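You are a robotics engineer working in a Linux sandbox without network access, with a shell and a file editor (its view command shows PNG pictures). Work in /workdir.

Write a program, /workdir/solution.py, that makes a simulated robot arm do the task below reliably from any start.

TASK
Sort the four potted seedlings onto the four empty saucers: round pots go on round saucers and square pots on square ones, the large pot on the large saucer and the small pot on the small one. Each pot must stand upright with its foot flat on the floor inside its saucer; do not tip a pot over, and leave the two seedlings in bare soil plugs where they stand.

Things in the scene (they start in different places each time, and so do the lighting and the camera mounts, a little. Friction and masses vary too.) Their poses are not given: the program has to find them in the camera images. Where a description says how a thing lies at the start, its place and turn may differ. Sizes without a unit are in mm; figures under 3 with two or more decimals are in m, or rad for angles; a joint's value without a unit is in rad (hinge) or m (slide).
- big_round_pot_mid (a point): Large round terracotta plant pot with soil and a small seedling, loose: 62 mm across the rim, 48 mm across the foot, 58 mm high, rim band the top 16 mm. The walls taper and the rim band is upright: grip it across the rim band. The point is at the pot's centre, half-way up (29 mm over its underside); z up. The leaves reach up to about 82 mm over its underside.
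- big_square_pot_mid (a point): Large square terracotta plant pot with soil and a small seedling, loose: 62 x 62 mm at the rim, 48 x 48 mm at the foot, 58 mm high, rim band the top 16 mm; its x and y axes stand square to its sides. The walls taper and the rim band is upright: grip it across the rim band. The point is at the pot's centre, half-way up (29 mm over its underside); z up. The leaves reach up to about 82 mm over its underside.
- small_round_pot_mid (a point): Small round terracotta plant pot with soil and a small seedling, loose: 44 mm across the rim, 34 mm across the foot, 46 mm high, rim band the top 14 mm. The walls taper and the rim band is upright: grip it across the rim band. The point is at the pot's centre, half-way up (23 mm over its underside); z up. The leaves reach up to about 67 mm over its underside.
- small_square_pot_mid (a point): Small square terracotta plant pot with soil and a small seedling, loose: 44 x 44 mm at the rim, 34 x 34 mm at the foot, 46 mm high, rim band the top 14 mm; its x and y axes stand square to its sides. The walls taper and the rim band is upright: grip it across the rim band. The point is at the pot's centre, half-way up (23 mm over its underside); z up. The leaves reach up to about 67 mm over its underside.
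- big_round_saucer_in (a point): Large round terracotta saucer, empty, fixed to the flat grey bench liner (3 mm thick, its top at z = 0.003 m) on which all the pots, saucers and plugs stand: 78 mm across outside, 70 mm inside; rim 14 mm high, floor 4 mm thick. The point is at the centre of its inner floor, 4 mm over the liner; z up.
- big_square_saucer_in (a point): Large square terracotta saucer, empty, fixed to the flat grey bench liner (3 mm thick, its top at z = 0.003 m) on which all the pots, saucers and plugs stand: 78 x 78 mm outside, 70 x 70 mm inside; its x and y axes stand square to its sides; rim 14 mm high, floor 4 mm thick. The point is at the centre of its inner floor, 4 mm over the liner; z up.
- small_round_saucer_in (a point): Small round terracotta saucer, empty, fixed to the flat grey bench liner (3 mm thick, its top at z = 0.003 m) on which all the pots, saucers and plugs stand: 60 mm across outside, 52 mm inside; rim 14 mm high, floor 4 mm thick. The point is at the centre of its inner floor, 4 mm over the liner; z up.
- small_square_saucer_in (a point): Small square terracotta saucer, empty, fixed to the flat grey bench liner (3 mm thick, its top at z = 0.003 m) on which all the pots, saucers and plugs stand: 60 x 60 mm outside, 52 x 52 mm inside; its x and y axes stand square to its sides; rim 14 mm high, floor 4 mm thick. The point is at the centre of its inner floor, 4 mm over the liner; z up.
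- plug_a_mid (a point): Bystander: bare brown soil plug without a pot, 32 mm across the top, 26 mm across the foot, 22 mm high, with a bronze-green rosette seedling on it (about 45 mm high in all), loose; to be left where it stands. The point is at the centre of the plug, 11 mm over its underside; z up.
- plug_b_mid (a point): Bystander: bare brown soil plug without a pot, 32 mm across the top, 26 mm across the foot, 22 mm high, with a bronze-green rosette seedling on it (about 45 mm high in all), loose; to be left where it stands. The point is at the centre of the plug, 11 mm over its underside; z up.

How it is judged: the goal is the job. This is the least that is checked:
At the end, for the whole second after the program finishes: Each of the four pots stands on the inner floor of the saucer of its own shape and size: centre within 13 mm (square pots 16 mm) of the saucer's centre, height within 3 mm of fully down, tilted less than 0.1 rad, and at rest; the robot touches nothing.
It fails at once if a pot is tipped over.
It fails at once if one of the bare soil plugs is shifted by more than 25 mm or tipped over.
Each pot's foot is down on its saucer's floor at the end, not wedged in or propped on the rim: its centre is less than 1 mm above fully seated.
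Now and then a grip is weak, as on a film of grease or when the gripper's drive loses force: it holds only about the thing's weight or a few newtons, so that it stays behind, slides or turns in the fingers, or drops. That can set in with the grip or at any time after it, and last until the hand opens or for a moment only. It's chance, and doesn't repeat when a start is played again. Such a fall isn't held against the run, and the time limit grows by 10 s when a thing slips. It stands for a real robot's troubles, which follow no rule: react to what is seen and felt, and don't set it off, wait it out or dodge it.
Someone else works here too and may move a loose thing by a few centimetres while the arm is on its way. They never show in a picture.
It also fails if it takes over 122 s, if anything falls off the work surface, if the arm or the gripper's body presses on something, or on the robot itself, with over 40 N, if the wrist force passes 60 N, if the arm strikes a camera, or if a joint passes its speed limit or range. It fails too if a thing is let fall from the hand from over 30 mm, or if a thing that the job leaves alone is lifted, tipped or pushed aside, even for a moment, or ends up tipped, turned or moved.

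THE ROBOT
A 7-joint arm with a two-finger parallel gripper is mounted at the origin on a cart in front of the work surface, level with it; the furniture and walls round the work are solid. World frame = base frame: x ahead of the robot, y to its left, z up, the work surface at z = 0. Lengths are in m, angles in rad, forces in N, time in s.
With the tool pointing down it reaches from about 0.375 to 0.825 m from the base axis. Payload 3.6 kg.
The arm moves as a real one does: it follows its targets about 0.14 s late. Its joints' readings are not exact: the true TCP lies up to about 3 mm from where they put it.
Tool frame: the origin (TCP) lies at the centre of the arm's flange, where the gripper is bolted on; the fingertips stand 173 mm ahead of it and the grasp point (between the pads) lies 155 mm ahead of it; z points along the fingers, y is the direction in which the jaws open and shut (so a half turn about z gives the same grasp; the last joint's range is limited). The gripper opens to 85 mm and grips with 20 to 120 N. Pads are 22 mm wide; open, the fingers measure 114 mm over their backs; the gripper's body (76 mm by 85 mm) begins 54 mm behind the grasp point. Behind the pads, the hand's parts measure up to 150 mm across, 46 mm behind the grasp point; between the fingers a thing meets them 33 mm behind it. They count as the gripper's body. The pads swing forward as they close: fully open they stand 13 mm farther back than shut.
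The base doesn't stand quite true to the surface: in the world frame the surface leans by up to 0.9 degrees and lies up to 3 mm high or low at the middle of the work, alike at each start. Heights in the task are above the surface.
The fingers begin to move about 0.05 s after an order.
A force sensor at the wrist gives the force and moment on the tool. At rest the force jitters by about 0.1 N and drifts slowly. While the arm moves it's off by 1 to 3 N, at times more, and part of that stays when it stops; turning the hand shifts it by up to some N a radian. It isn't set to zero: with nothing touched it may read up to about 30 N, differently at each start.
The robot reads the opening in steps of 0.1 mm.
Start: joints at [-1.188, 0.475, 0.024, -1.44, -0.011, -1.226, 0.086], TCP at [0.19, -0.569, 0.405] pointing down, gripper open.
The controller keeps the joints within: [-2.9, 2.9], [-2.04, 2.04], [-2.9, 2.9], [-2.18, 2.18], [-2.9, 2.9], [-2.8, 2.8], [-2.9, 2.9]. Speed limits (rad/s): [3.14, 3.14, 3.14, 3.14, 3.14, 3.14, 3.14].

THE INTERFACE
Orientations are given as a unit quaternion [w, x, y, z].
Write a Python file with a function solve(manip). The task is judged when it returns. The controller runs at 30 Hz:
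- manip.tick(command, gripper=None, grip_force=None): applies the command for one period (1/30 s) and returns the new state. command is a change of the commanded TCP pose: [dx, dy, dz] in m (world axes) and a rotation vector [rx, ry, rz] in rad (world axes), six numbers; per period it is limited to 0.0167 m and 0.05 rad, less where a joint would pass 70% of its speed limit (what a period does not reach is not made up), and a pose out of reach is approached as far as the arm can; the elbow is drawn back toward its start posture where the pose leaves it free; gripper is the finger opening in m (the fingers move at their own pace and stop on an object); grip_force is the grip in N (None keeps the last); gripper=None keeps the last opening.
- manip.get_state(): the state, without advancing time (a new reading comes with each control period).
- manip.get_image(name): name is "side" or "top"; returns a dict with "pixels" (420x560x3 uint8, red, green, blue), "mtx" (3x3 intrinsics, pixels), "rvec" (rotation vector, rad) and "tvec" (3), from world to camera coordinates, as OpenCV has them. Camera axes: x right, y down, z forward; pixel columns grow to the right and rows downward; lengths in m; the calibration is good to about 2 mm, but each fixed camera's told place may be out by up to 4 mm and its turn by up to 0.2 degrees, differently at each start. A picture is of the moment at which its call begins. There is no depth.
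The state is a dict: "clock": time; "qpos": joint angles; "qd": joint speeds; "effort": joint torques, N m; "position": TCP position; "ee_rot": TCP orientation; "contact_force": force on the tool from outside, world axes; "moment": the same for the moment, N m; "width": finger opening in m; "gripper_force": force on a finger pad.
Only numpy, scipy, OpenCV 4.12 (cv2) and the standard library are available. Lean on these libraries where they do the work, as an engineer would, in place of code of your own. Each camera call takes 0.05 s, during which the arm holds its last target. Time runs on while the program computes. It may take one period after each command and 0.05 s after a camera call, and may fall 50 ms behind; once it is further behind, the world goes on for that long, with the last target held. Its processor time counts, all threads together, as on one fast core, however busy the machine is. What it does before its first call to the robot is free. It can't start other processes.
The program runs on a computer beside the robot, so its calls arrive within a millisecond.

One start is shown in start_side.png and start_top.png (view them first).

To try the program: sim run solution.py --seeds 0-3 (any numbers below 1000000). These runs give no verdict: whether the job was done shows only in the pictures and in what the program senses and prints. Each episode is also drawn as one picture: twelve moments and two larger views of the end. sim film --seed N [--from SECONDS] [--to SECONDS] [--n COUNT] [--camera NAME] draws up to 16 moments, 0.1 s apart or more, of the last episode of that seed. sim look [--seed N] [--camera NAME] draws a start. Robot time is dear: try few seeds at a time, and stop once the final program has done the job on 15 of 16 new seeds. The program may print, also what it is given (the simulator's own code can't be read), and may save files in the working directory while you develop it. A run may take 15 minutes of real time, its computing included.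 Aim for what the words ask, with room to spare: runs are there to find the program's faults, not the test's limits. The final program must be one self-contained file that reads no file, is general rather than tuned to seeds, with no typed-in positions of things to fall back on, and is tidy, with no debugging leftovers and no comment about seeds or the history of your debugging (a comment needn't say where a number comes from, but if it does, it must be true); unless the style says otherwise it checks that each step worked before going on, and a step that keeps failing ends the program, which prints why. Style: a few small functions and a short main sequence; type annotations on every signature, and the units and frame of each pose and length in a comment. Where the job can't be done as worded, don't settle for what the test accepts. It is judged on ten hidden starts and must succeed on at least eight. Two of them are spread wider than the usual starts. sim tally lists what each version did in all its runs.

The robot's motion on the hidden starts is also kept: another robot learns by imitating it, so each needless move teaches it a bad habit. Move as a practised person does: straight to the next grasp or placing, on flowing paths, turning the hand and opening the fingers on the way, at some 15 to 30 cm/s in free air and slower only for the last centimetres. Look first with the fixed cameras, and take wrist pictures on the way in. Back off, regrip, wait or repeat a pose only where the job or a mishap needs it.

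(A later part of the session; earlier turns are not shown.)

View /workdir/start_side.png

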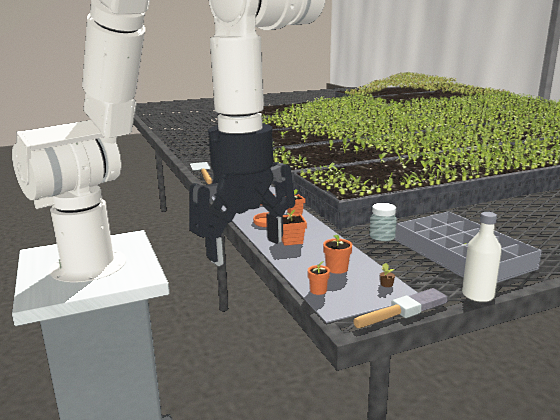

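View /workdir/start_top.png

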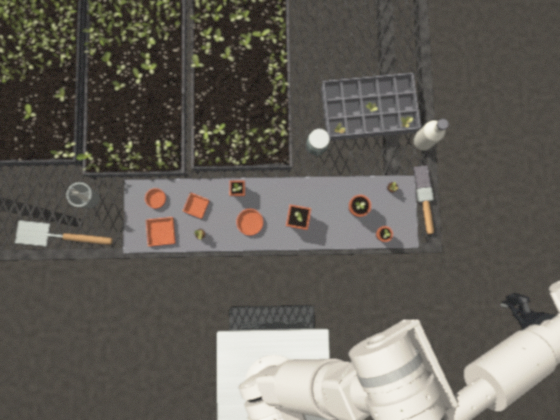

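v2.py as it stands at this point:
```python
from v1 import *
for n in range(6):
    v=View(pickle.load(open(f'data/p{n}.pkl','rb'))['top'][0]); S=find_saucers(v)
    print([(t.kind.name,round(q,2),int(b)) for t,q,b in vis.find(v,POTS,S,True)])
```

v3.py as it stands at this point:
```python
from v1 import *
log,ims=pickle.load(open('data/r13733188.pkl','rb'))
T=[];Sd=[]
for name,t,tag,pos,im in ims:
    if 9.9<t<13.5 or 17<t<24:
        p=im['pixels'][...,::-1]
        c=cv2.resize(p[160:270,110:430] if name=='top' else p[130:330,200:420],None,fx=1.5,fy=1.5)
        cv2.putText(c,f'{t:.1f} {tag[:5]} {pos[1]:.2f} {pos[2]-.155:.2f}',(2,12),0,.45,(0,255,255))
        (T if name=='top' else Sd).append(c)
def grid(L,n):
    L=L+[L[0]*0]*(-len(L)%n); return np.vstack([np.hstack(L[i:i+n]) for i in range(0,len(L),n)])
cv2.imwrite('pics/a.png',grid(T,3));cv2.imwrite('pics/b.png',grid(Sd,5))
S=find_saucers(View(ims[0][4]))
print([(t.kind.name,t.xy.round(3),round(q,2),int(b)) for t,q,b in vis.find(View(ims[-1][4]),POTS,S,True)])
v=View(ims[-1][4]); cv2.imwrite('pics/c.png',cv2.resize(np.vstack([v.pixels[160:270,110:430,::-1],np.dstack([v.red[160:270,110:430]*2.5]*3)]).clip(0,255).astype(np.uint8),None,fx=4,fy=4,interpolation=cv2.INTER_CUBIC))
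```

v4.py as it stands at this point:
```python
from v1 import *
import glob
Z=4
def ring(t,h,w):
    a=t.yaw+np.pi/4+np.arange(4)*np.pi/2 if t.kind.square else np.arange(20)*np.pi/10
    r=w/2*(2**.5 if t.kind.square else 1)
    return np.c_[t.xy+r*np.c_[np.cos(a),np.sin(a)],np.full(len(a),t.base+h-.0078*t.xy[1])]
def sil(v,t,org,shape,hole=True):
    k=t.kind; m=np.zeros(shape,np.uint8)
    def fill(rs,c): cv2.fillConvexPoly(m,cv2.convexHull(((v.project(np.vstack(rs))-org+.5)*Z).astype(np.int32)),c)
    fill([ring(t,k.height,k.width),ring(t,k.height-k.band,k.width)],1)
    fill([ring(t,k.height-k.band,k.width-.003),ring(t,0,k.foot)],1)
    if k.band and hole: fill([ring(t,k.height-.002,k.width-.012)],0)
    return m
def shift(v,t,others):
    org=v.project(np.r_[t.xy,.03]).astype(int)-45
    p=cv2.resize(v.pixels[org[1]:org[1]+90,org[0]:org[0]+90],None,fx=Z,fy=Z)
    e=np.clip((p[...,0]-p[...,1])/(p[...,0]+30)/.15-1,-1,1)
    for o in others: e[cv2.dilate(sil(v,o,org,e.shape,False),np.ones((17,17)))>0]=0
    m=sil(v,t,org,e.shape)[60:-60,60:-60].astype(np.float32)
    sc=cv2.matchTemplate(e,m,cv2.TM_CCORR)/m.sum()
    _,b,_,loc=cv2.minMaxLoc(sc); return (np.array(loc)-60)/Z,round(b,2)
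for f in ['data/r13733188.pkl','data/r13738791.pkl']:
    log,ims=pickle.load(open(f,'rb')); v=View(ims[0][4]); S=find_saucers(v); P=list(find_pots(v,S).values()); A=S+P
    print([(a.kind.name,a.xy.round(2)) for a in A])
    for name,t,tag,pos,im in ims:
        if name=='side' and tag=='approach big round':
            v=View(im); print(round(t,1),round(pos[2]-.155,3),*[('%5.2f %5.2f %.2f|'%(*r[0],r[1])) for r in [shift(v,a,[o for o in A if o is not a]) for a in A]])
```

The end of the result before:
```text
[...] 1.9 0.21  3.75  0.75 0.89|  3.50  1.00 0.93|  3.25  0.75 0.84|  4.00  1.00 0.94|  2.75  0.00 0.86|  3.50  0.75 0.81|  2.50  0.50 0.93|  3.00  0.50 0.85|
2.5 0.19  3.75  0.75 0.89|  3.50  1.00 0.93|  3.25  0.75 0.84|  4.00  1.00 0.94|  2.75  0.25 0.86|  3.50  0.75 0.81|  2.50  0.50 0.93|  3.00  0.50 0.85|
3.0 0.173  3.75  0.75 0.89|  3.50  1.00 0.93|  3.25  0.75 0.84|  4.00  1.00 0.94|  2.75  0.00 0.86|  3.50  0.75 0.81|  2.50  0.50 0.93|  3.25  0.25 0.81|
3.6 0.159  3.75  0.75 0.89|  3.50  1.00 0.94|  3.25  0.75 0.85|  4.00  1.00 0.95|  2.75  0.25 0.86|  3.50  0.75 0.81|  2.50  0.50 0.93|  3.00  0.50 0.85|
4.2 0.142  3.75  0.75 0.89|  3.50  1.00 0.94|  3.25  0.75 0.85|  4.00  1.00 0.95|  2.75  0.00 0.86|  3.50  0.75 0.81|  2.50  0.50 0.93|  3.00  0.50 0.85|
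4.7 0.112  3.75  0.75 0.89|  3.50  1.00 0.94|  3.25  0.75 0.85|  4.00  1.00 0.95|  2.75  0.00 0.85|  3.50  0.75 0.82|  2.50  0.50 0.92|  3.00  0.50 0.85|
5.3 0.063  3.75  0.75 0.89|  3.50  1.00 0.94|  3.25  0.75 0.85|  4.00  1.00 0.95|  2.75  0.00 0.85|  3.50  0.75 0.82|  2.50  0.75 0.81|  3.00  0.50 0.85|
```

```bash
cd /workdir; cat > solution.py <<'E'
"""Sort four potted seedlings onto the saucers of their own shape and size.

The top camera locates everything, the side camera watches a pot while the arm hides it from
above, and the wrist force tells when a pot stands on its saucer's floor.

Units are m, rad, s and N. Positions are in the world (base) frame, and a yaw is a turn about its
z axis. A hand pose is [x, y, z, yaw]: the grasp point and the heading of the tool's x axis, with
the tool pointing down; the jaws close at right angles to that heading.
"""
from __future__ import annotations

import itertools
from collections import Counter, deque
from dataclasses import dataclass, replace
from typing import Any, Iterator

import cv2
import numpy as np
from scipy.optimize import least_squares
from scipy.spatial.transform import Rotation
from scipy.special import ndtr

Array = np.ndarray
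Leg = tuple[Array, float]  # a hand pose to go to, and the speed on the way there (m/s)


class Failure(Exception):
    """A step keeps failing, so the job cannot be finished."""


@dataclass(frozen=True)
class Kind:
    """Shape of a pot, saucer or plug; lengths in m, heights over its own underside."""
    name: str
    square: bool
    width: float  # across the rim
    foot: float  # across the foot
    height: float  # of the rim
    top: float  # of the highest leaf or, without leaves, the rim
    band: float = 0.0  # depth of the upright rim band; only pots have one


@dataclass(frozen=True, eq=False)
class Thing:
    """A thing standing upright on the bench."""
    kind: Kind
    xy: Array  # m, world frame as the top camera sees it
    yaw: float = 0.0  # rad, world frame
    lift: float = 0.0  # m, its underside over the liner

    @property
    def base(self) -> float:
        """World z of the underside, m."""
        return float(LINER_PLANE @ [*self.xy, 1.0]) + self.lift


SAUCER_OF = {
    Kind("large round pot", False, 0.062, 0.048, 0.058, 0.082, 0.016):
        Kind("large round saucer", False, 0.078, 0.078, 0.014, 0.014),
    Kind("large square pot", True, 0.062, 0.048, 0.058, 0.082, 0.016):
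        Kind("large square saucer", True, 0.078, 0.078, 0.014, 0.014),
    Kind("small round pot", False, 0.044, 0.034, 0.046, 0.067, 0.014):
        Kind("small round saucer", False, 0.060, 0.060, 0.014, 0.014),
    Kind("small square pot", True, 0.044, 0.034, 0.046, 0.067, 0.014):
        Kind("small square saucer", True, 0.060, 0.060, 0.014, 0.014),
}
PLUG = Kind("soil plug", False, 0.032, 0.026, 0.022, 0.045)
SAUCER_SHELL = 0.004  # m, thickness of a saucer's floor and of its wall
# World z of the liner's top (m) is this times [x, y, 1]: the bench's fixed lean, measured by touch.
LINER_PLANE = np.array([-0.0043, -0.0079, 0.0058])

# Vision
AREA = np.array([[0.26, -0.52], [0.68, 0.52]])  # m, world xy corners of the searched region
CELL = 0.003  # m, grid of the plan view; about one pixel of the top camera
BLUR = 0.0027  # m, softness of an edge in the top picture
POT_WALL, SOIL_DEPTH = 0.0055, 0.005  # m, as they appear from above
GOOD_FIT = 0.85  # share of the picture's variance that a model must explain
ZOOM = 3  # subpixels per pixel in the side picture

# Arm and gripper
PERIOD = 1 / 30  # s
SMOOTHING = 14  # periods over which corners and changes of speed are blended
GRASP_AHEAD = 0.155  # m, from the TCP to the grasp point along tool z
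GRIP_DEPTH = 0.007  # m, grasp point below a pot's rim
GRIP_FORCE = 25.0  # N
MAX_OPENING = 0.085  # m
TRAVEL_Z = 0.125  # m, world z of the grasp point at which the fingertips clear all leaves
INNER_REACH = 0.40  # m from the base axis; paths bend round this circle
CRUISE, CLIMB, ENTER, TOUCH = 0.26, 0.16, 0.045, 0.022  # m/s
TURN_RATE = 1.0  # rad/s
MAX_TRIES = 6  # per pot


# ---------------------------------------------------------------- pictures

class View:
    """One calibrated picture."""

    def __init__(self, image: dict[str, Any]) -> None:
        rotation = cv2.Rodrigues(image["rvec"])[0]
        self.matrix = image["mtx"] @ np.c_[rotation, image["tvec"]]  # world (m) to pixels
        self.eye = -rotation.T @ image["tvec"]  # m, world frame
        self.rgb = image["pixels"].astype(np.float32)
        self.clay = np.maximum(self.rgb @ np.float32([1, -1.25, 0.25]), 0)  # high on terracotta

    def project(self, points: Array) -> Array:
        """Pixels (column, row) of world points (m)."""
        rays = points @ self.matrix[:, :3].T + self.matrix[:, 3]
        return rays[..., :2] / rays[..., 2:]

    def slopes(self, pixels: Array) -> Array:
        """World dx/dz and dy/dz of the rays through these pixels."""
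        rays = np.c_[pixels, np.ones(len(pixels))] @ np.linalg.inv(self.matrix[:, :3]).T
        return rays[:, :2] / rays[:, 2:]

    def plan(self, layer: Array, z: float) -> Array:
        """A picture layer redrawn on AREA at world height z (m); rows run along x."""
        grid = np.array([[0, CELL, AREA[0, 0]], [CELL, 0, AREA[0, 1]], [0, 0, z], [0, 0, 1]])
        rows, columns = ((AREA[1] - AREA[0]) / CELL).astype(int)
        return cv2.warpPerspective(layer, self.matrix @ grid, (columns, rows),
                                   flags=cv2.INTER_LINEAR | cv2.WARP_INVERSE_MAP)


def heading(yaw: float | Array) -> Array:
    """World xy unit vector(s) at this yaw (rad)."""
    return np.stack([np.cos(yaw), np.sin(yaw)], axis=-1)


def radius(offsets: Array, square: bool, yaw: float) -> Array:
    """Half the width (m) of the circle or square through each world xy offset from its centre."""
    if not square:
        return np.hypot(offsets[..., 0], offsets[..., 1])
    return np.maximum(np.abs(offsets @ heading(yaw)), np.abs(offsets @ heading(yaw + np.pi / 2)))


def gap(points: Array, thing: Thing) -> float:
    """Least distance (m) from world xy points to a thing's rim; negative inside it."""
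    return radius(points - thing.xy, thing.kind.square, thing.yaw).min() - thing.kind.width / 2


def render_top(thing: Thing, view: View, slopes: Array) -> tuple[Array, Array]:
    """How much terracotta each top-camera ray meets on a thing, and whether it meets the thing."""
    kind, base = thing.kind, thing.base

    def section(height: float, width: float) -> Array:
        offsets = view.eye[:2] - thing.xy + slopes * (base + height - view.eye[2])
        return ndtr((width / 2 - radius(offsets, kind.square, thing.yaw)) / BLUR)

    lit = section(kind.height, kind.width)
    outline = np.maximum.reduce(
        [lit, section(kind.height - kind.band, kind.width), section(0.0, kind.foot)])
    walls = outline - lit
    if kind.band:
        mouth = section(kind.height, kind.width - 2 * POT_WALL)
        soil = section(kind.height - SOIL_DEPTH, kind.width - 2 * POT_WALL)
        lit, walls = lit - mouth, walls + np.maximum(mouth - soil, 0)
    return lit + 0.7 * walls, outline  # upright walls catch less light


def fit_top(view: View, guess: Thing, saucers: list[Thing]) -> tuple[Thing, float]:
    """Refine a thing's place and yaw in the top picture; also gives the fit's quality (0 to 1)."""
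    kind = guess.kind
    below = [s for s in saucers if np.linalg.norm(s.xy - guess.xy) < 0.11]
    on_saucer = any(gap(guess.xy, s) < 0 for s in below)
    guess = replace(guess, lift=SAUCER_SHELL if on_saucer else 0.0)
    reach = int((kind.width * (0.71 if kind.square else 0.5) + 0.009) / CELL)  # pixels
    disc = np.mgrid[-reach:reach + 1, -reach:reach + 1].reshape(2, -1).T
    centre = view.project(np.r_[guess.xy, guess.base + kind.height]).round().astype(int)
    pixels = np.clip(centre + disc[np.hypot(*disc.T) <= reach], 0,
                     np.array(view.clay.shape[::-1]) - 1)
    seen, slopes = view.clay[pixels[:, 1], pixels[:, 0]], view.slopes(pixels)
    backdrop = sum((render_top(s, view, slopes)[0] for s in below), np.zeros(len(seen)))

    def posed(p: Array) -> Thing:
        return replace(guess, xy=p[:2], yaw=p[2] if kind.square else 0.0)

    def misfit(p: Array) -> Array:
        clay, outline = render_top(posed(p), view, slopes)
        basis = np.c_[np.ones(len(seen)), clay, backdrop * (1 - outline)]
        return basis @ np.linalg.lstsq(basis, seen, rcond=None)[0] - seen

    count = 3 if kind.square else 2
    result = least_squares(misfit, np.r_[guess.xy, guess.yaw][:count], method="lm", ftol=1e-3,
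                           x_scale=[0.001, 0.001, 0.04][:count], max_nfev=24)
    thing = posed(result.x)
    judged = render_top(thing, view, slopes)[1] > (0.3 if kind.band else 0.001)
    if judged.sum() < 50:
        return guess, 0.0
    return thing, 1 - np.mean(result.fun[judged] ** 2) / (np.var(seen[judged]) + 1e-6)


def find_saucers(view: View) -> dict[Kind, Thing]:
    """The empty saucers: solid patches of terracotta, told apart by the model that fits best."""
    plan = view.plan(view.clay, 0.017)
    solid = (plan > 0.4 * np.percentile(plan, 99)).astype(np.uint8)
    cores = cv2.erode(solid, cv2.getStructuringElement(cv2.MORPH_ELLIPSE, (13, 13)))
    fits = [max((fit_top(view, Thing(kind, AREA[0] + CELL * centre[::-1], yaw), [])
                 for kind in SAUCER_OF.values() for yaw in ([0.1, 0.8] if kind.square else [0.0])),
                key=lambda fit: fit[1])
            for centre in cv2.connectedComponentsWithStats(cores)[3][1:]]
    return {t.kind: t for t, quality in sorted(fits, key=lambda fit: fit[1]) if quality > GOOD_FIT}


def find_pots(view: View, saucers: list[Thing]) -> dict[Kind, Thing]:
    """The upright pots in clear view: rings of terracotta round dark soil."""
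    plan = view.plan(view.clay / (view.rgb[..., 0] + 40), 0.055)
    clay = (plan > 0.35 * np.percentile(plan, 99.7)).astype(np.uint8)
    contours, links = cv2.findContours(cv2.dilate(clay, np.ones((2, 2))), cv2.RETR_CCOMP,
                                       cv2.CHAIN_APPROX_SIMPLE)
    fits = []
    for index, contour in enumerate(contours):
        centre, sides, degrees = cv2.minAreaRect(contour)
        if links[0, index, 3] < 0 or min(sides) * CELL < 0.02:
            continue
        xy = AREA[0] + CELL * (np.array(centre[::-1]) - 0.5)
        width = np.mean(sides) * CELL + 2 * POT_WALL
        options = [fit_top(view, Thing(kind, xy, -np.radians(degrees)), saucers)
                   for kind in SAUCER_OF if abs(kind.width - width) < 0.012]
        fits += sorted(options, key=lambda fit: fit[1])[-1:]
    return {t.kind: t for t, quality in sorted(fits, key=lambda fit: fit[1]) if quality > GOOD_FIT}


def find_liner_edge(view: View) -> float:
    """World x (m) of the bright liner's far edge, beyond which the seed trays stand."""
    rows = np.median(view.plan(view.rgb[..., 2], 0.003), axis=1)
    return AREA[0, 0] + CELL * np.flatnonzero(rows > (rows.min() + rows.max()) / 2).max()


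def find_plugs(view: View, pots: list[Thing], far_edge: float) -> list[Thing]:
    """The bare plugs in view: the greenest spots on the liner that are not in a pot."""
    green = cv2.GaussianBlur(view.plan(view.rgb @ np.float32([-1, 2, -1]), 0.04), (0, 0), 2.5)
    green = green[:int((far_edge - AREA[0, 0]) / CELL) - 2]
    peaks = (green == cv2.dilate(green, np.ones((13, 13)))) & (green > np.median(green) + 15)
    spots = AREA[0] + CELL * np.argwhere(peaks)[np.argsort(-green[peaks])]
    return [Thing(PLUG, xy) for xy in spots if all(gap(xy, pot) > 0.005 for pot in pots)][:2]


def draw_side(canvas: Array, view: View, corner: Array, thing: Thing, soil: int) -> None:
    """Draw a thing as 1 and its soil as `soil` on a zoomed canvas that starts at pixel `corner`."""
    kind = thing.kind
    rim = (heading(thing.yaw + np.pi / 4 + np.arange(4) * np.pi / 2) * 2 ** 0.5 if kind.square
           else heading(np.arange(20) * np.pi / 10))

    def fill(sections: list[tuple[float, float]], value: int) -> None:  # (height, width), m
        points = np.vstack([np.c_[thing.xy + rim * width / 2, np.full(len(rim), thing.base + height)]
                            for height, width in sections])
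        pixels = ((view.project(points) - corner + 0.5) * ZOOM).astype(np.int32)
        cv2.fillConvexPoly(canvas, cv2.convexHull(pixels), value)

    fill([(kind.height, kind.width), (kind.height - kind.band, kind.width)], 1)
    fill([(kind.height - kind.band, kind.width - 0.003), (0.0, kind.foot)], 1)
    if kind.band:
        fill([(kind.height - 0.002, kind.width - 2 * POT_WALL)], soil)


def match_side(view: View, thing: Thing, others: list[Thing]) -> tuple[Array, Array]:
    """Scores of a thing's outline in the side picture, and the pixel shifts they belong to.

    A score is 1 if all is terracotta, -1 if none is; pixels on the other things count as 0.
    """
    half, margin = 50, 16  # pixels
    corner = view.project(np.r_[thing.xy, thing.base + thing.kind.height / 2]).astype(int) - half
    patch = cv2.getRectSubPix(view.rgb, (2 * half + 1,) * 2, tuple(map(float, corner + half)))
    redness = (patch[..., 0] - patch[..., 1]) / (patch[..., 0] + 30)
    evidence = cv2.resize(np.clip(redness / 0.15 - 1, -1, 1), None, fx=ZOOM, fy=ZOOM)
    covered, outline = np.zeros((2, *evidence.shape), np.uint8)
    for other in others:
        draw_side(covered, view, corner, other, soil=1)
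    evidence[cv2.dilate(covered, np.ones((5 * ZOOM, 5 * ZOOM))) > 0] = 0
    draw_side(outline, view, corner, thing, soil=0)
    edge = margin * ZOOM
    outline = outline[edge:-edge, edge:-edge].astype(np.float32)
    scores = cv2.matchTemplate(evidence, outline, cv2.TM_CCORR) / outline.sum()
    shifts = np.mgrid[-edge:edge + 1, -edge:edge + 1].T / ZOOM
    return scores.ravel(), shifts.reshape(-1, 2)


# ---------------------------------------------------------------- what is known of the bench

class Scene:
    """The latest knowledge of where things stand, and of the cameras' errors."""

    def __init__(self, manip: Any) -> None:
        self.manip = manip
        for _ in range(3):
            view = View(manip.get_image("top"))
            self.saucers = find_saucers(view)
            self.pots = find_pots(view, list(self.saucers.values()))
            if len(self.saucers) == len(self.pots) == len(SAUCER_OF):
                break
        else:
            raise Failure(f"found only {len(self.pots)} pots and {len(self.saucers)} saucers")
        self.far_edge = find_liner_edge(view)  # m, world x
        self.plugs = find_plugs(view, list(self.pots.values()), self.far_edge)
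        self.seated: set[Kind] = set()  # pots felt to stand on their saucer's floor
        self.unseen: set[Kind] = set()  # pots not seen since they were handled or disturbed
        self.side_shifts: dict[Kind, tuple[Array, Array]] = {}  # world xy (m), picture error (pixels)
        self.expected: dict[Kind, tuple[Array, Array]] = {}  # see expect()
        self.bias = np.zeros(2)  # m, world xy: the top camera's reading less the arm's
        self.bias_rows = [np.c_[0.35 * np.eye(2), np.zeros(2)]]  # prior: no bias
        self.calibrate_side(list(self.pots.values()))

    def others(self, kind: Kind) -> list[Thing]:
        """Everything on the bench but this pot or saucer."""
        things = [*self.pots.values(), *self.saucers.values(), *self.plugs]
        return [thing for thing in things if thing.kind != kind]

    def look_top(self, held: Kind | None = None) -> list[Thing]:
        """Update what the top camera can see; gives the pots it saw."""
        view = View(self.manip.get_image("top"))
        seen = find_pots(view, list(self.saucers.values()))
        seen.pop(held, None)
        for kind, pot in seen.items():
            self.pots[kind] = pot
            self.unseen.discard(kind)
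            saucer = self.saucers[SAUCER_OF[kind]]
            if gap(pot.xy, saucer) + SAUCER_SHELL + kind.foot / 2 > 0.002:
                self.seated.discard(kind)
            if kind in self.expected:
                place, gain = self.expected.pop(kind)
                if np.linalg.norm(pot.xy - place) < 0.012:
                    self.bias_rows.append(np.c_[gain, pot.xy - place])
                    rows = np.vstack(self.bias_rows)
                    self.bias = np.linalg.lstsq(rows[:, :2], rows[:, 2], rcond=None)[0]
        for plug in find_plugs(view, list(self.pots.values()), self.far_edge):
            self.plugs = [plug if gap(plug.xy, old) < 0.04 else old for old in self.plugs]
        return list(seen.values())

    def expect(self, pot: Thing, grasp: Array, release: Array) -> None:
        """Note where a pot moved between two hand poses will be seen: at place + gain @ bias.

        The jaws centre a pot across themselves; along the pads it keeps its offset.
        """
        keep = np.outer(heading(release[3]), heading(grasp[3]))
        self.expected[pot.kind] = release[:2] + keep @ (pot.xy - grasp[:2]), np.eye(2) - keep

    def calibrate_side(self, pots: list[Thing]) -> None:
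        """Measure how the side camera disagrees with the top one, on saucers and pots just seen."""
        new = [t for t in [*self.saucers.values(), *pots] if t.kind not in self.side_shifts]
        if not new:
            return
        view = View(self.manip.get_image("side"))
        for thing in new:
            scores, shifts = match_side(view, thing, self.others(thing.kind))
            if scores.max() > 0.7 and np.abs(shifts[scores.argmax()]).max() < 8:
                self.side_shifts[thing.kind] = thing.xy, shifts[scores.argmax()]

    def look_side(self, kind: Kind) -> tuple[bool, bool]:
        """Whether the side camera shows a pot to be where it is thought to be, or to have left."""
        if not self.side_shifts:
            return False, False
        pot = self.pots[kind]
        places, errors = map(np.array, zip(*self.side_shifts.values()))
        error = np.average(errors, axis=0, weights=1 / (((places - pot.xy) ** 2).sum(1) + 1e-3))
        scores, shifts = match_side(View(self.manip.get_image("side")), pot, self.others(kind))
        here = scores[(np.abs(shifts - error) <= [2.0, 1.0]).all(axis=1)].max()
        gone = scores.max() > here + 0.04
        return here > 0.3 and not gone, gone


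# ---------------------------------------------------------------- the arm

class Arm:
    """Smooth motion: the arm is sent to the running mean of a lead pose that follows the legs."""

    def __init__(self, manip: Any) -> None:
        self.manip = manip
        self.state = manip.get_state()
        self.tcp = np.array(self.state["position"])  # m, world frame, as commanded
        self.rotation = Rotation.from_quat(self.state["ee_rot"], scalar_first=True)  # as commanded
        axis = self.rotation.apply([1, 0, 0])
        self.trail = deque([np.r_[self.point, np.arctan2(axis[1], axis[0])]] * SMOOTHING, SMOOTHING)
        self.forces = deque([self.state["contact_force"]], 20)  # N, world axes
        self.opening = MAX_OPENING  # m, as commanded

    @property
    def point(self) -> Array:
        """Measured grasp point: m, world frame."""
        return self.state["position"] - [0, 0, GRASP_AHEAD]

    @property
    def lead(self) -> Array:
        """The hand pose that the arm is making for."""
        return self.trail[-1]

    @property
    def push(self) -> float:
        """Sudden upward force on the tool, N."""
        return self.forces[-1][2] - np.median(self.forces, axis=0)[2]

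    def step(self, lead: Array) -> None:
        """Advance one period with this lead hand pose."""
        self.trail.append(lead)
        pose = np.mean(self.trail, axis=0)
        shift = pose[:3] + [0, 0, GRASP_AHEAD] - self.tcp
        turn = (Rotation.from_euler("xz", [np.pi, pose[3]]) * self.rotation.inv()).as_rotvec()
        shift *= 0.016 / max(np.linalg.norm(shift), 0.016)
        turn *= 0.048 / max(np.linalg.norm(turn), 0.048)
        self.tcp, self.rotation = self.tcp + shift, Rotation.from_rotvec(turn) * self.rotation
        self.state = self.manip.tick(np.r_[shift, turn], gripper=self.opening, grip_force=GRIP_FORCE)
        self.forces.append(self.state["contact_force"])

    def halt(self) -> None:
        """Stop where the hand is now."""
        pose = np.r_[self.point, np.mean(self.trail, axis=0)[3]]
        self.trail.extend([pose] * SMOOTHING)

    def follow(self, legs: list[Leg]) -> Iterator[None]:
        """Move along the legs to a stop, yielding after every period."""
        for goal, speed in legs:
            change = goal - self.lead
            seconds = max(np.linalg.norm(change[:3]) / speed, abs(change[3]) / TURN_RATE)
            if seconds > PERIOD / 2:
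                for lead in np.linspace(self.lead, goal, round(max(seconds, 0.25) / PERIOD) + 1)[1:]:
                    yield self.step(lead)
        goal = legs[-1][0]
        for count in range(1, 90):
            yield self.step(goal)
            if count >= SMOOTHING - 2 and np.linalg.norm(self.point - goal[:3]) < 0.004:
                return
            if count % 30 == 0:  # the controller drops motion that it could not make in time
                self.tcp = np.array(self.state["position"])
        raise Failure(f"the arm cannot reach {goal[:3].round(3)}")

    def move(self, legs: list[Leg]) -> None:
        """Move along legs in free air."""
        for _ in self.follow(legs):
            pass

    def close(self) -> None:
        """Close the fingers until they stop."""
        self.opening = 0.0
        for count in range(40):
            before = self.state["width"]
            self.step(self.lead)
            if count > 3 and before - self.state["width"] < 0.0003:
                return

    def open(self, kind: Kind) -> None:
        """Open the fingers until they are off this pot."""
        self.opening = min(kind.width + 0.018, MAX_OPENING)
        for _ in range(40):
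            self.step(self.lead)
            if self.state["width"] > kind.width + 0.006:
                return
        raise Failure("the fingers do not open")

    def holds(self, kind: Kind) -> bool:
        """Whether the fingers stand at this pot's rim width."""
        return abs(self.state["width"] - kind.width) < 0.005


# ---------------------------------------------------------------- planning

def at_height(pose: Array, z: float) -> Array:
    """The hand pose with its world z (m) replaced."""
    return np.r_[pose[:2], z, pose[3]]


def over(start: Array, goal: Array, z: float) -> list[Leg]:
    """Legs from one hand pose up to world height z (m) and across to above another."""
    first, last = at_height(start, max(start[2], z)), at_height(goal, z)
    line = np.linspace(first, last, 21)
    reach = np.hypot(line[:, 0], line[:, 1])
    legs = [(first, CLIMB), (last, CRUISE)]
    if reach.min() < min(INNER_REACH, reach[0], reach[-1]):
        bend = line[reach.argmin()]
        bend[:2] *= (INNER_REACH + 0.02) / reach.min()
        legs.insert(1, (bend, CRUISE))
    return legs


def opening_for(kind: Kind) -> float:
    """Finger opening (m) with which to come down round a pot."""
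    return min(kind.width + 0.028, MAX_OPENING)


def yaw_costs(scene: Scene, kind: Kind, place: Thing) -> tuple[Array, Array]:
    """Hand yaws (rad) that suit a pot or saucer, and how crowded the fingers are at each."""
    step = np.pi / 2 if kind.square else np.pi / 18
    yaws = place.yaw % step + step * np.arange(-20, 21)
    yaws = yaws[np.abs(yaws - np.arctan2(place.xy[1], place.xy[0])) < 2.0]  # last joint's range
    across = opening_for(kind) / 2 + np.array([0.0, 0.009, 0.018])
    fingers = np.array(list(itertools.product([-0.012, 0.0, 0.012], [*across, *-across])))  # m, tool xy
    tall = [thing for thing in scene.others(kind) if thing.kind not in scene.saucers]
    costs = []
    for yaw in yaws:
        points = place.xy + fingers @ heading(np.array([yaw, yaw + np.pi / 2]))
        room = min(scene.far_edge + 0.015 - points[:, 0].max(), *(gap(points, t) for t in tall))
        costs.append((max(0.022 - room, 0.0) / 0.008) ** 2)
    return yaws, np.array(costs)


def plan_grasp(scene: Scene, kind: Kind, yaw_now: float) -> tuple[Array, Array]:
    """Hand poses for taking a pot and for seating it, with room for the fingers and little turning."""
    pot, saucer = scene.pots[kind], scene.saucers[SAUCER_OF[kind]]
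    (take, take_cost), (put, put_cost) = yaw_costs(scene, kind, pot), yaw_costs(scene, kind, saucer)
    take_cost += 0.4 * np.abs(take - yaw_now) + 0.25 * take ** 2
    cost = take_cost[:, None] + put_cost + np.abs(take[:, None] - put)
    i, j = np.unravel_index(cost.argmin(), cost.shape)
    height = kind.height - GRIP_DEPTH
    return (np.r_[pot.xy - scene.bias, pot.base + height, take[i]],
            np.r_[saucer.xy - scene.bias, saucer.base + SAUCER_SHELL + height, put[j]])


def carry_height(scene: Scene, kind: Kind, grasp: Array, seat: Array) -> float:
    """World z (m) of the grasp point at which the pot and the hand clear all things on the way."""
    route = np.array([grasp, *(pose for pose, _ in over(grasp, seat, 0.0))])[:, :2] + scene.bias
    track = np.vstack([np.linspace(a, b, 40) for a, b in zip(route, route[1:])])
    hang = kind.height - GRIP_DEPTH  # m, from the grasp point down to the pot's foot
    heights = [max(grasp[2], seat[2]) + 0.042]
    for thing in scene.others(kind):
        room, top = gap(track, thing), thing.base + thing.kind.top
        if room < kind.width * (0.71 if kind.square else 0.5) + 0.02:
            heights.append(top + 0.012 + hang)
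        elif room < 0.08:
            heights.append(top + 0.03)
    return max(heights)


def next_pot(scene: Scene, hand: Array) -> Kind:
    """The pot to begin with for the shortest tour from the hand's world xy (m)."""
    def tour(order: tuple[Kind, ...]) -> float:
        starts = [hand, *(scene.saucers[SAUCER_OF[kind]].xy for kind in order)]
        return sum(np.linalg.norm(scene.pots[kind].xy - xy) for kind, xy in zip(order, starts))

    def blocked(kind: Kind) -> bool:
        saucer = scene.saucers[SAUCER_OF[kind]]
        return any(gap(pot.xy, saucer) < pot.kind.width / 2 - 0.005
                   for pot in scene.pots.values() if pot.kind != kind)

    orders = itertools.permutations(kind for kind in SAUCER_OF if kind not in scene.seated)
    return min(orders, key=lambda order: (blocked(order[0]), tour(order)))[0]


# ---------------------------------------------------------------- the steps of the job

def find_again(arm: Arm, scene: Scene, kind: Kind) -> None:
    """Draw the arm out of the top camera's way until it sees this pot."""
    y = scene.pots[kind].xy[1]
    spots = sorted((s for s in (y - 0.3, y + 0.3) if abs(s) < 0.45), key=lambda s: abs(s - arm.lead[1]))
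    for xy in [*((0.45, s) for s in spots), (0.25, -0.5)]:  # m, world; the last is clear of the bench
        arm.move(over(arm.lead, np.r_[xy, 0.0, np.clip(arm.lead[3], -1.5, 1.0)], TRAVEL_Z))
        scene.look_top()
        if kind not in scene.unseen:
            return
    raise Failure(f"the {kind.name} is not to be seen standing upright")


def reach_for(arm: Arm, scene: Scene, kind: Kind, grasp: Array) -> bool:
    """Bring the open fingers round a pot, watching it on the way; False if it has moved."""
    pot = scene.pots[kind]
    legs = [*over(arm.lead, grasp, TRAVEL_Z), (grasp + [0, 0, 0.022, 0], CLIMB), (grasp, ENTER)]
    top_look_due = np.linalg.norm(arm.point[:2] - grasp[:2]) > 0.24
    side_looks = [0.05, 0.028]  # m above the grasp
    for _ in arm.follow(legs):
        distance, height = np.linalg.norm(arm.point[:2] - grasp[:2]), arm.point[2] - grasp[2]
        if arm.point[2] > TRAVEL_Z - 0.03 or distance < 0.02:
            arm.opening = opening_for(kind)
        if top_look_due and distance < 0.24:
            top_look_due = False
            scene.look_top()
            if np.linalg.norm(scene.pots[kind].xy - pot.xy) > 0.004:
                print(f"the {kind.name} has been moved: changing course")
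                return False
        if distance > 0.02 or arm.lead[2] > arm.point[2]:
            continue
        gone = False
        if side_looks and height < side_looks[0]:
            side_looks.pop(0)
            gone = scene.look_side(kind)[1]
        if gone or arm.push > 7.0:
            print(f"the {kind.name} is not where it was {'seen' if gone else 'felt for'}: looking again")
            arm.halt()
            scene.unseen.add(kind)
            return False
    return True


def grip(arm: Arm, scene: Scene, kind: Kind) -> bool:
    """Close on a pot; False, with the fingers open again, if they do not hold it firmly."""
    arm.opening = 0.0
    arm.step(arm.lead)
    scene.calibrate_side(scene.look_top(held=kind))
    for _ in range(2):
        arm.close()
        if arm.holds(kind) and arm.state["gripper_force"] > 0.6 * GRIP_FORCE:
            return True
        print(f"poor grip on the {kind.name}: {arm.state['width'] * 1000:.1f} mm, "
              f"{arm.state['gripper_force']:.0f} N")
        in_place = arm.holds(kind)
        arm.open(kind)
        if not in_place:
            break
    scene.unseen.add(kind)
    return False


def lower(arm: Arm, kind: Kind, legs: list[Leg], seat: Array) -> float | None:
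    """Carry a pot along the legs and down until it touches, near the hand pose `seat`.

    Gives the height of the touch over that pose (m), or None if the pot leaves the fingers.
    """
    for _ in arm.follow([*legs, (seat - [0, 0, 0.004, 0], TOUCH)]):
        if not arm.holds(kind):
            return None
        descending = np.linalg.norm(arm.point[:2] - seat[:2]) < 0.012 and arm.lead[2] < arm.point[2]
        if descending and arm.push > (4.0 if arm.point[2] < seat[2] + 0.02 else 7.0):
            arm.halt()
            break
    return arm.point[2] - seat[2]


def away_from_touch(arm: Arm, kind: Kind, free: dict[str, Any]) -> Array:
    """World xy unit vector from where the pot's foot is pressed toward its centre.

    `free` is a state in the same place without contact.
    """
    force = arm.state["contact_force"] - free["contact_force"]
    lever = np.array([0, 0, -(GRASP_AHEAD + kind.height - GRIP_DEPTH)])  # m, TCP to foot
    moment = arm.state["moment"] - free["moment"] - np.cross(lever, force)
    away = np.array([moment[1], -moment[0]])
    return away / (np.linalg.norm(away) + 1e-9)


def carry_and_seat(arm: Arm, scene: Scene, kind: Kind, grasp: Array, seat: Array) -> bool:
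    """Take the held pot to its saucer's floor; False if it slips out on the way."""
    legs = [*over(grasp, seat, carry_height(scene, kind, grasp, seat)), (seat + [0, 0, 0.016, 0], CLIMB)]
    touch = lower(arm, kind, legs, seat)
    if touch is not None and touch > 0.0035:
        # The foot is on the saucer's rim, or the pot hangs low in the fingers. A try a little
        # farther from the touch goes deeper only in the first case.
        print(f"the {kind.name} touched {touch * 1000:.0f} mm early: feeling for the floor")
        raised = at_height(seat, seat[2] + touch + 0.004)
        aside = np.r_[0.006 * away_from_touch(arm, kind, arm.free), 0, 0]
        second = lower(arm, kind, [(raised, ENTER), (raised + aside, ENTER)], seat + aside)
        if second is not None and second > touch - 0.002:
            second = lower(arm, kind, [(raised + aside, ENTER), (raised, ENTER)], seat)
        return second is not None
    if touch is not None:
        scene.expect(scene.pots[kind], grasp, seat)
    return touch is not None


def sort_pot(arm: Arm, scene: Scene, kind: Kind) -> None:
    """One try at moving a pot to its saucer; the scene records how it went."""
    grasp, seat = plan_grasp(scene, kind, arm.lead[3])
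    if not (reach_for(arm, scene, kind, grasp) and grip(arm, scene, kind)):
        return
    pot = scene.pots[kind]
    seat[:2] = scene.saucers[SAUCER_OF[kind]].xy - scene.bias
    seat[:2] -= heading(seat[3]) * (heading(grasp[3]) @ (pot.xy - scene.bias - grasp[:2]))
    scene.unseen.add(kind)
    if carry_and_seat(arm, scene, kind, grasp, seat):
        scene.pots[kind] = Thing(kind, arm.lead[:2] + scene.bias, seat[3], SAUCER_SHELL)
        scene.seated.add(kind)
    else:
        print(f"the {kind.name} slipped out of the fingers")
        arm.halt()
        scene.pots[kind] = replace(pot, xy=arm.point[:2] + scene.bias)
    arm.open(kind)


def all_seated(arm: Arm, scene: Scene) -> bool:
    """Whether every pot is on its saucer; lifts the hand clear and checks by camera at the end."""
    if len(scene.seated) < len(SAUCER_OF):
        return False
    arm.move([(at_height(arm.lead, TRAVEL_Z + 0.02), CLIMB)])
    scene.look_top()
    for kind in SAUCER_OF:
        if kind in scene.unseen and not scene.look_side(kind)[0]:
            find_again(arm, scene, kind)
    return len(scene.seated) == len(SAUCER_OF)


def solve(manip: Any) -> None:
    """Sort the pots, nearest tour first, and say how it ended."""
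    cv2.setNumThreads(1)
    tries: Counter[Kind] = Counter()
    try:
        arm, scene = Arm(manip), Scene(manip)
        while not all_seated(arm, scene):
            for kind in scene.unseen - scene.seated:
                find_again(arm, scene, kind)
            kind = next_pot(scene, arm.lead[:2])
            tries[kind] += 1
            if tries[kind] > MAX_TRIES:
                raise Failure(f"the {kind.name} is not on its saucer after {MAX_TRIES} tries")
            sort_pot(arm, scene, kind)
        print("done: all four pots stand on their saucers")
    except Failure as failure:
        print(f"stopped: {failure}")
E
python3 - <<'E'
s=open('/workdir/solution.py').read()
s=s.replace('''        self.forces = deque([self.state["contact_force"]], 20)  # N, world axes
''','''        self.wrenches = deque([np.r_[self.state["contact_force"], self.state["moment"]]], 20)
''')
s=s.replace('''    def push(self) -> float:
        """Sudden upward force on the tool, N."""
        return self.forces[-1][2] - np.median(self.forces, axis=0)[2]
''','''    def touch(self) -> Array:
        """Sudden change of the force (N) and moment (N m, about the TCP) on the tool, world axes."""
        return self.wrenches[-1] - np.median(self.wrenches, axis=0)
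''')
s=s.replace('''        self.forces.append(self.state["contact_force"])''','''        self.wrenches.append(np.r_[self.state["contact_force"], self.state["moment"]])''')
s=s.replace("arm.push","arm.touch[2]")
a=s.index("def away_from_touch");b=s.index("def carry_and_seat")
s=s[:a]+'''def away_from_touch(arm: Arm, kind: Kind) -> Array:
    """World xy unit vector from where the held pot's foot is pressed toward its centre."""
    for _ in range(3):  # the impact dies down
        arm.step(arm.lead)
    lever = np.array([0, 0, -(GRASP_AHEAD + kind.height - GRIP_DEPTH)])  # m, world: TCP to foot
    moment = arm.touch[3:] - np.cross(lever, arm.touch[:3])
    return np.array([moment[1], -moment[0]]) / (np.linalg.norm(moment[:2]) + 1e-9)


'''+s[b:]
s=s.replace("away_from_touch(arm, kind, arm.free)","away_from_touch(arm, kind)")
open('/workdir/solution.py','w').write(s)
E
cat > off.py <<'E'
from solution import *
import solution as S,pickle,time,glob
cv2.setNumThreads(1)
class M:
    def __init__(s,d): s.d=d
    def get_image(s,n): return s.d['top'][0] if n=='top' else s.d['side']
for n in range(6):
    t=time.time(); sc=Scene(M(pickle.load(open(f'data/p{n}.pkl','rb')))); t1=time.time(); sc.look_top(); t2=time.time(); sc.look_side(list(SAUCER_OF)[0]);t3=time.time()
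    g=plan_grasp(sc,list(SAUCER_OF)[0],0);t4=time.time()
    print(n,np.round([t1-t,t2-t1,t3-t2,t4-t3],3),round(sc.far_edge,3),[p.xy.round(3) for p in sc.plugs],len(sc.side_shifts))
f0=S.fit_top
Q=[]
def ft(*a):
    r=f0(*a); Q.append((r[0].kind.name[:9],round(float(r[1]),2))); return r
S.fit_top=ft
for f in ['data/r13733188.pkl','data/r13738791.pkl']:
    log,ims=pickle.load(open(f,'rb')); sa=list(find_saucers(View(ims[0][4])).values()); print(Q)
    for name,t,tag,pos,im in ims[::3]:
        if name=='top':
            Q.clear(); p=find_pots(View(im),sa); print(round(t,1),[(k.name[0]+k.name[6],*(v.xy*1e3).round(1).tolist()) for k,v in p.items()],[q for n,q in Q])
E
OMP_NUM_THREADS=1 python3 off.py
```

```text
0 [0.26  0.046 0.005 0.004] 0.599 [array([0.416, 0.35 ]), array([0.503, 0.158])] 2
1 [0.182 0.039 0.005 0.003] 0.59 [array([0.461, 0.191]), array([0.563, 0.137])] 6
2 [0.213 0.043 0.004 0.002] 0.593 [array([ 0.548, -0.319]), array([ 0.458, -0.343])] 2
3 [0.177 0.037 0.005 0.002] 0.596 [array([0.443, 0.368]), array([0.56 , 0.047])] 4
4 [0.197 0.048 0.005 0.002] 0.59 [array([ 0.548, -0.166]), array([0.539, 0.335])] 3
5 [0.211 0.043 0.005 0.002] 0.593 [array([0.428, 0.146]), array([ 0.458, -0.37 ])] 1
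[('large rou', 0.58), ('large squ', 0.43), ('large squ', 0.38), ('small rou', 0.72), ('small squ', 0.98), ('small squ', 0.98), ('large rou', 0.65), ('large squ', 0.98), ('large squ', 0.98), ('small rou', 0.35), ('small squ', -0.91), ('small squ', -0.86), ('large rou', 0.97), ('large squ', 0.63), ('large squ', 0.63), ('small rou', 0.69), ('small squ', 0.58), ('small squ', 0.55), ('large rou', 0.39), ('large squ', 0.28), ('large squ', 0.28), ('small rou', 0.95), ('small squ', 0.67), ('small squ', 0.68)]
0.0 [('ls', 444.3, 32.7), ('ss', 545.3, -156.3), ('sr', 548.2, 241.6), ('lr', 453.6, 127.9)] [0.94, 0.2, 0.62, 0.93, 0.95, 0.08, -3.16, 0.12, 0.54, 0.9]
1.0 [('ls', 444.3, 32.7), ('ss', 545.3, -156.4), ('sr', 548.2, 241.6), ('lr', 453.6, 128.0)] [0.94, 0.21, 0.63, 0.93, 0.95, 0.08, -3.25, 0.12, 0.53, 0.9]
2.7 [('ls', 444.3, 32.7), ('sr', 548.2, 241.7), ('lr', 453.6, 128.0)] [0.94, 0.21, 0.95, 0.08, -2.96, 0.11, 0.53, 0.9]
4.4 [('ss', 545.3, -156.4), ('sr', 548.2, 241.6)] [0.94, 0.2, 0.61, 0.93]
6.3 [('ss', 545.3, -156.3)] [0.62, 0.93]
9.9 [('sr', 548.1, 241.6)] [0.94, 0.2, 0.58, 0.85]
12.7 [('lr', 523.6, -51.6), ('ss', 545.3, -156.3), ('sr', 548.2, 241.6)] [0.94, 0.21, 0.61, 0.94, 0.93, 0.4, 0.65, 0.63]
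14.4 [('ss', 545.3, -156.3), ('lr', 523.6, -51.7), ('sr', 548.2, 241.7)] [0.94, 0.21, 0.62, 0.93, 0.93, 0.41, 0.68, 0.65]
18.1 [('lr', 523.6, -51.7), ('ss', 545.3, -156.3), ('sr', 548.2, 241.7)] [0.94, 0.2, 0.61, 0.93, 0.93, 0.38, 0.72, 0.65]
19.8 [('lr', 523.6, -51.7), ('ss', 545.3, -156.3), ('ls', 501.8, -339.3)] [0.61, 0.93, 0.93, 0.4, 0.67, 0.65, 0.73, 0.96]
23.4 [('lr', 523.6, -51.7), ('ss', 545.3, -156.3), ('ls', 501.8, -339.2)] [0.61, 0.93, 0.93, 0.41, 0.63, 0.65, 0.73, 0.96]
27.1 [('lr', 523.6, -51.7), ('ss', 545.3, -156.3), ('ls', 501.9, -339.2)] [0.62, 0.93, 0.93, 0.39, 0.7, 0.61, 0.74, 0.96]
28.8 [('sr', 509.7, 314.2), ('ls', 501.8, -339.2)] [0.91, 0.5, 0.73, 0.96]
30.9 [('lr', 523.5, -50.9), ('sr', 509.7, 314.1), ('ls', 501.8, -339.2)] [0.86, 0.11, 0.74, 0.65, 0.91, 0.51, 0.74, 0.96]
35.3 [('sr', 509.7, 314.1), ('ss', 449.5, -222.6), ('lr', 523.6, -51.7)] [0.93, 0.39, 0.71, 0.65, 0.9, 0.5, 0.86, 0.93]
36.0 [('sr', 509.7, 314.1), ('ss', 449.5, -222.6), ('lr', 523.6, -51.6), ('ls', 501.8, -339.2)] [0.93, 0.39, 0.68, 0.65, 0.9, 0.5, 0.73, 0.96, 0.1, 0.05, 0.86, 0.93]
[('large rou', 0.93), ('large squ', 0.39), ('small rou', 0.68), ('small squ', 0.65), ('small rou', 0.9), ('small squ', 0.5), ('large rou', 0.73), ('large squ', 0.96), ('small rou', 0.1), ('small squ', 0.05), ('small rou', 0.86), ('small squ', 0.93), ('large rou', 0.65), ('large squ', 0.97), ('large squ', 0.97), ('small rou', 0.26), ('small squ', -0.6), ('small squ', -0.52), ('large rou', 0.57), ('large squ', 0.42), ('large squ', 0.41), ('small rou', 0.72), ('small squ', 0.96), ('small squ', 0.96), ('large rou', 0.95), ('large squ', 0.63), ('large squ', 0.63), ('small rou', 0.69), ('small squ', 0.61), ('small squ', 0.6), ('large rou', 0.42), ('large squ', 0.29), ('large squ', 0.29), ('small rou', 0.98), ('small squ', 0.7), ('small squ', 0.7)]
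0.0 [('ss', 531.8, -188.0), ('sr', 444.9, 82.0), ('lr', 431.9, 343.3), ('ls', 538.9, 224.4)] [0.65, 0.93, 0.63, 0.95, 0.94, 0.17, 0.94, 0.1, -0.61, 0.1]
1.1 [('ss', 531.8, -188.0), ('sr', 444.9, 81.9), ('lr', 432.0, 343.3), ('ls', 538.9, 224.4)] [0.66, 0.93, 0.62, 0.95, 0.94, 0.17, 0.95, 0.11, -0.68, 0.12]
2.8 [('sr', 444.9, 82.0), ('ls', 538.9, 224.5), ('lr', 432.0, 343.3)] [0.61, 0.94, -1.38, -3.54, 0.94, 0.16, 0.94, 0.1, -0.65, 0.1]
4.5 [('ss', 531.8, -188.0), ('sr', 444.9, 81.9), ('ls', 538.9, 224.4)] [0.65, 0.93, 0.62, 0.95, -1.44, -3.68, 0.94, 0.17]
7.2 [('ss', 531.9, -188.0), ('sr', 444.9, 81.9), ('ls', 538.9, 224.4)] [0.65, 0.93, 0.61, 0.95, 0.94, 0.17]
8.9 [('sr', 444.7, 81.8), ('ss', 531.9, -188.0), ('ls', 538.9, 224.4)] [0.66, 0.93, 0.62, 0.95, 0.85, 0.12]
12.4 [('sr', 444.9, 81.9), ('ls', 538.9, 224.4)] [0.61, 0.81, 0.63, 0.95, 0.94, 0.17]
14.1 [('ss', 531.8, -188.0), ('lr', 539.6, -277.6)] [0.66, 0.93, 0.94, 0.36, 0.67, 0.44]
17.8 [('sr', 445.1, 82.0), ('ss', 531.8, -188.0), ('lr', 539.6, -277.6)] [0.66, 0.93, 0.94, 0.36, 0.67, 0.45, 0.9, 0.19]
19.5 [('sr', 444.9, 81.9), ('lr', 539.6, -277.6)] [0.94, 0.37, 0.66, 0.44, 0.94, 0.17]
22.1 [('ss', 532.0, -188.2), ('lr', 539.6, -277.6)] [0.65, 0.91, 0.94, 0.37, 0.69, 0.45, 0.84, 0.15]
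24.9 [('ss', 531.8, -188.0), ('lr', 539.6, -277.5), ('ls', 441.3, -152.3)] [0.66, 0.93, 0.95, 0.32, 0.65, 0.53, 0.75, 0.97]
26.6 [('ss', 531.9, -188.0), ('lr', 539.6, -277.6), ('ls', 441.3, -152.3)] [0.65, 0.93, 0.94, 0.36, 0.57, 0.42, 0.75, 0.97]
29.4 [('ss', 531.8, -188.0), ('lr', 539.6, -277.6), ('ls', 441.4, -152.2)] [0.65, 0.93, 0.94, 0.37, 0.68, 0.44, 0.75, 0.97]
33.1 [('ls', 441.4, -152.5), ('sr', 537.6, -36.1)] [0.93, 0.55, 0.75, 0.92]
36.6 [('sr', 537.6, -36.1), ('lr', 539.6, -277.6), ('ls', 441.4, -152.5)] [0.92, 0.51, 0.94, 0.36, 0.68, 0.45, 0.74, 0.94]
38.2 [('sr', 537.6, -35.9), ('ss', 457.8, -359.7), ('lr', 539.6, -277.7), ('ls', 441.3, -152.3)] [0.93, 0.51, 0.94, 0.36, 0.55, 0.43, 0.85, 0.94, 0.75, 0.97]
```

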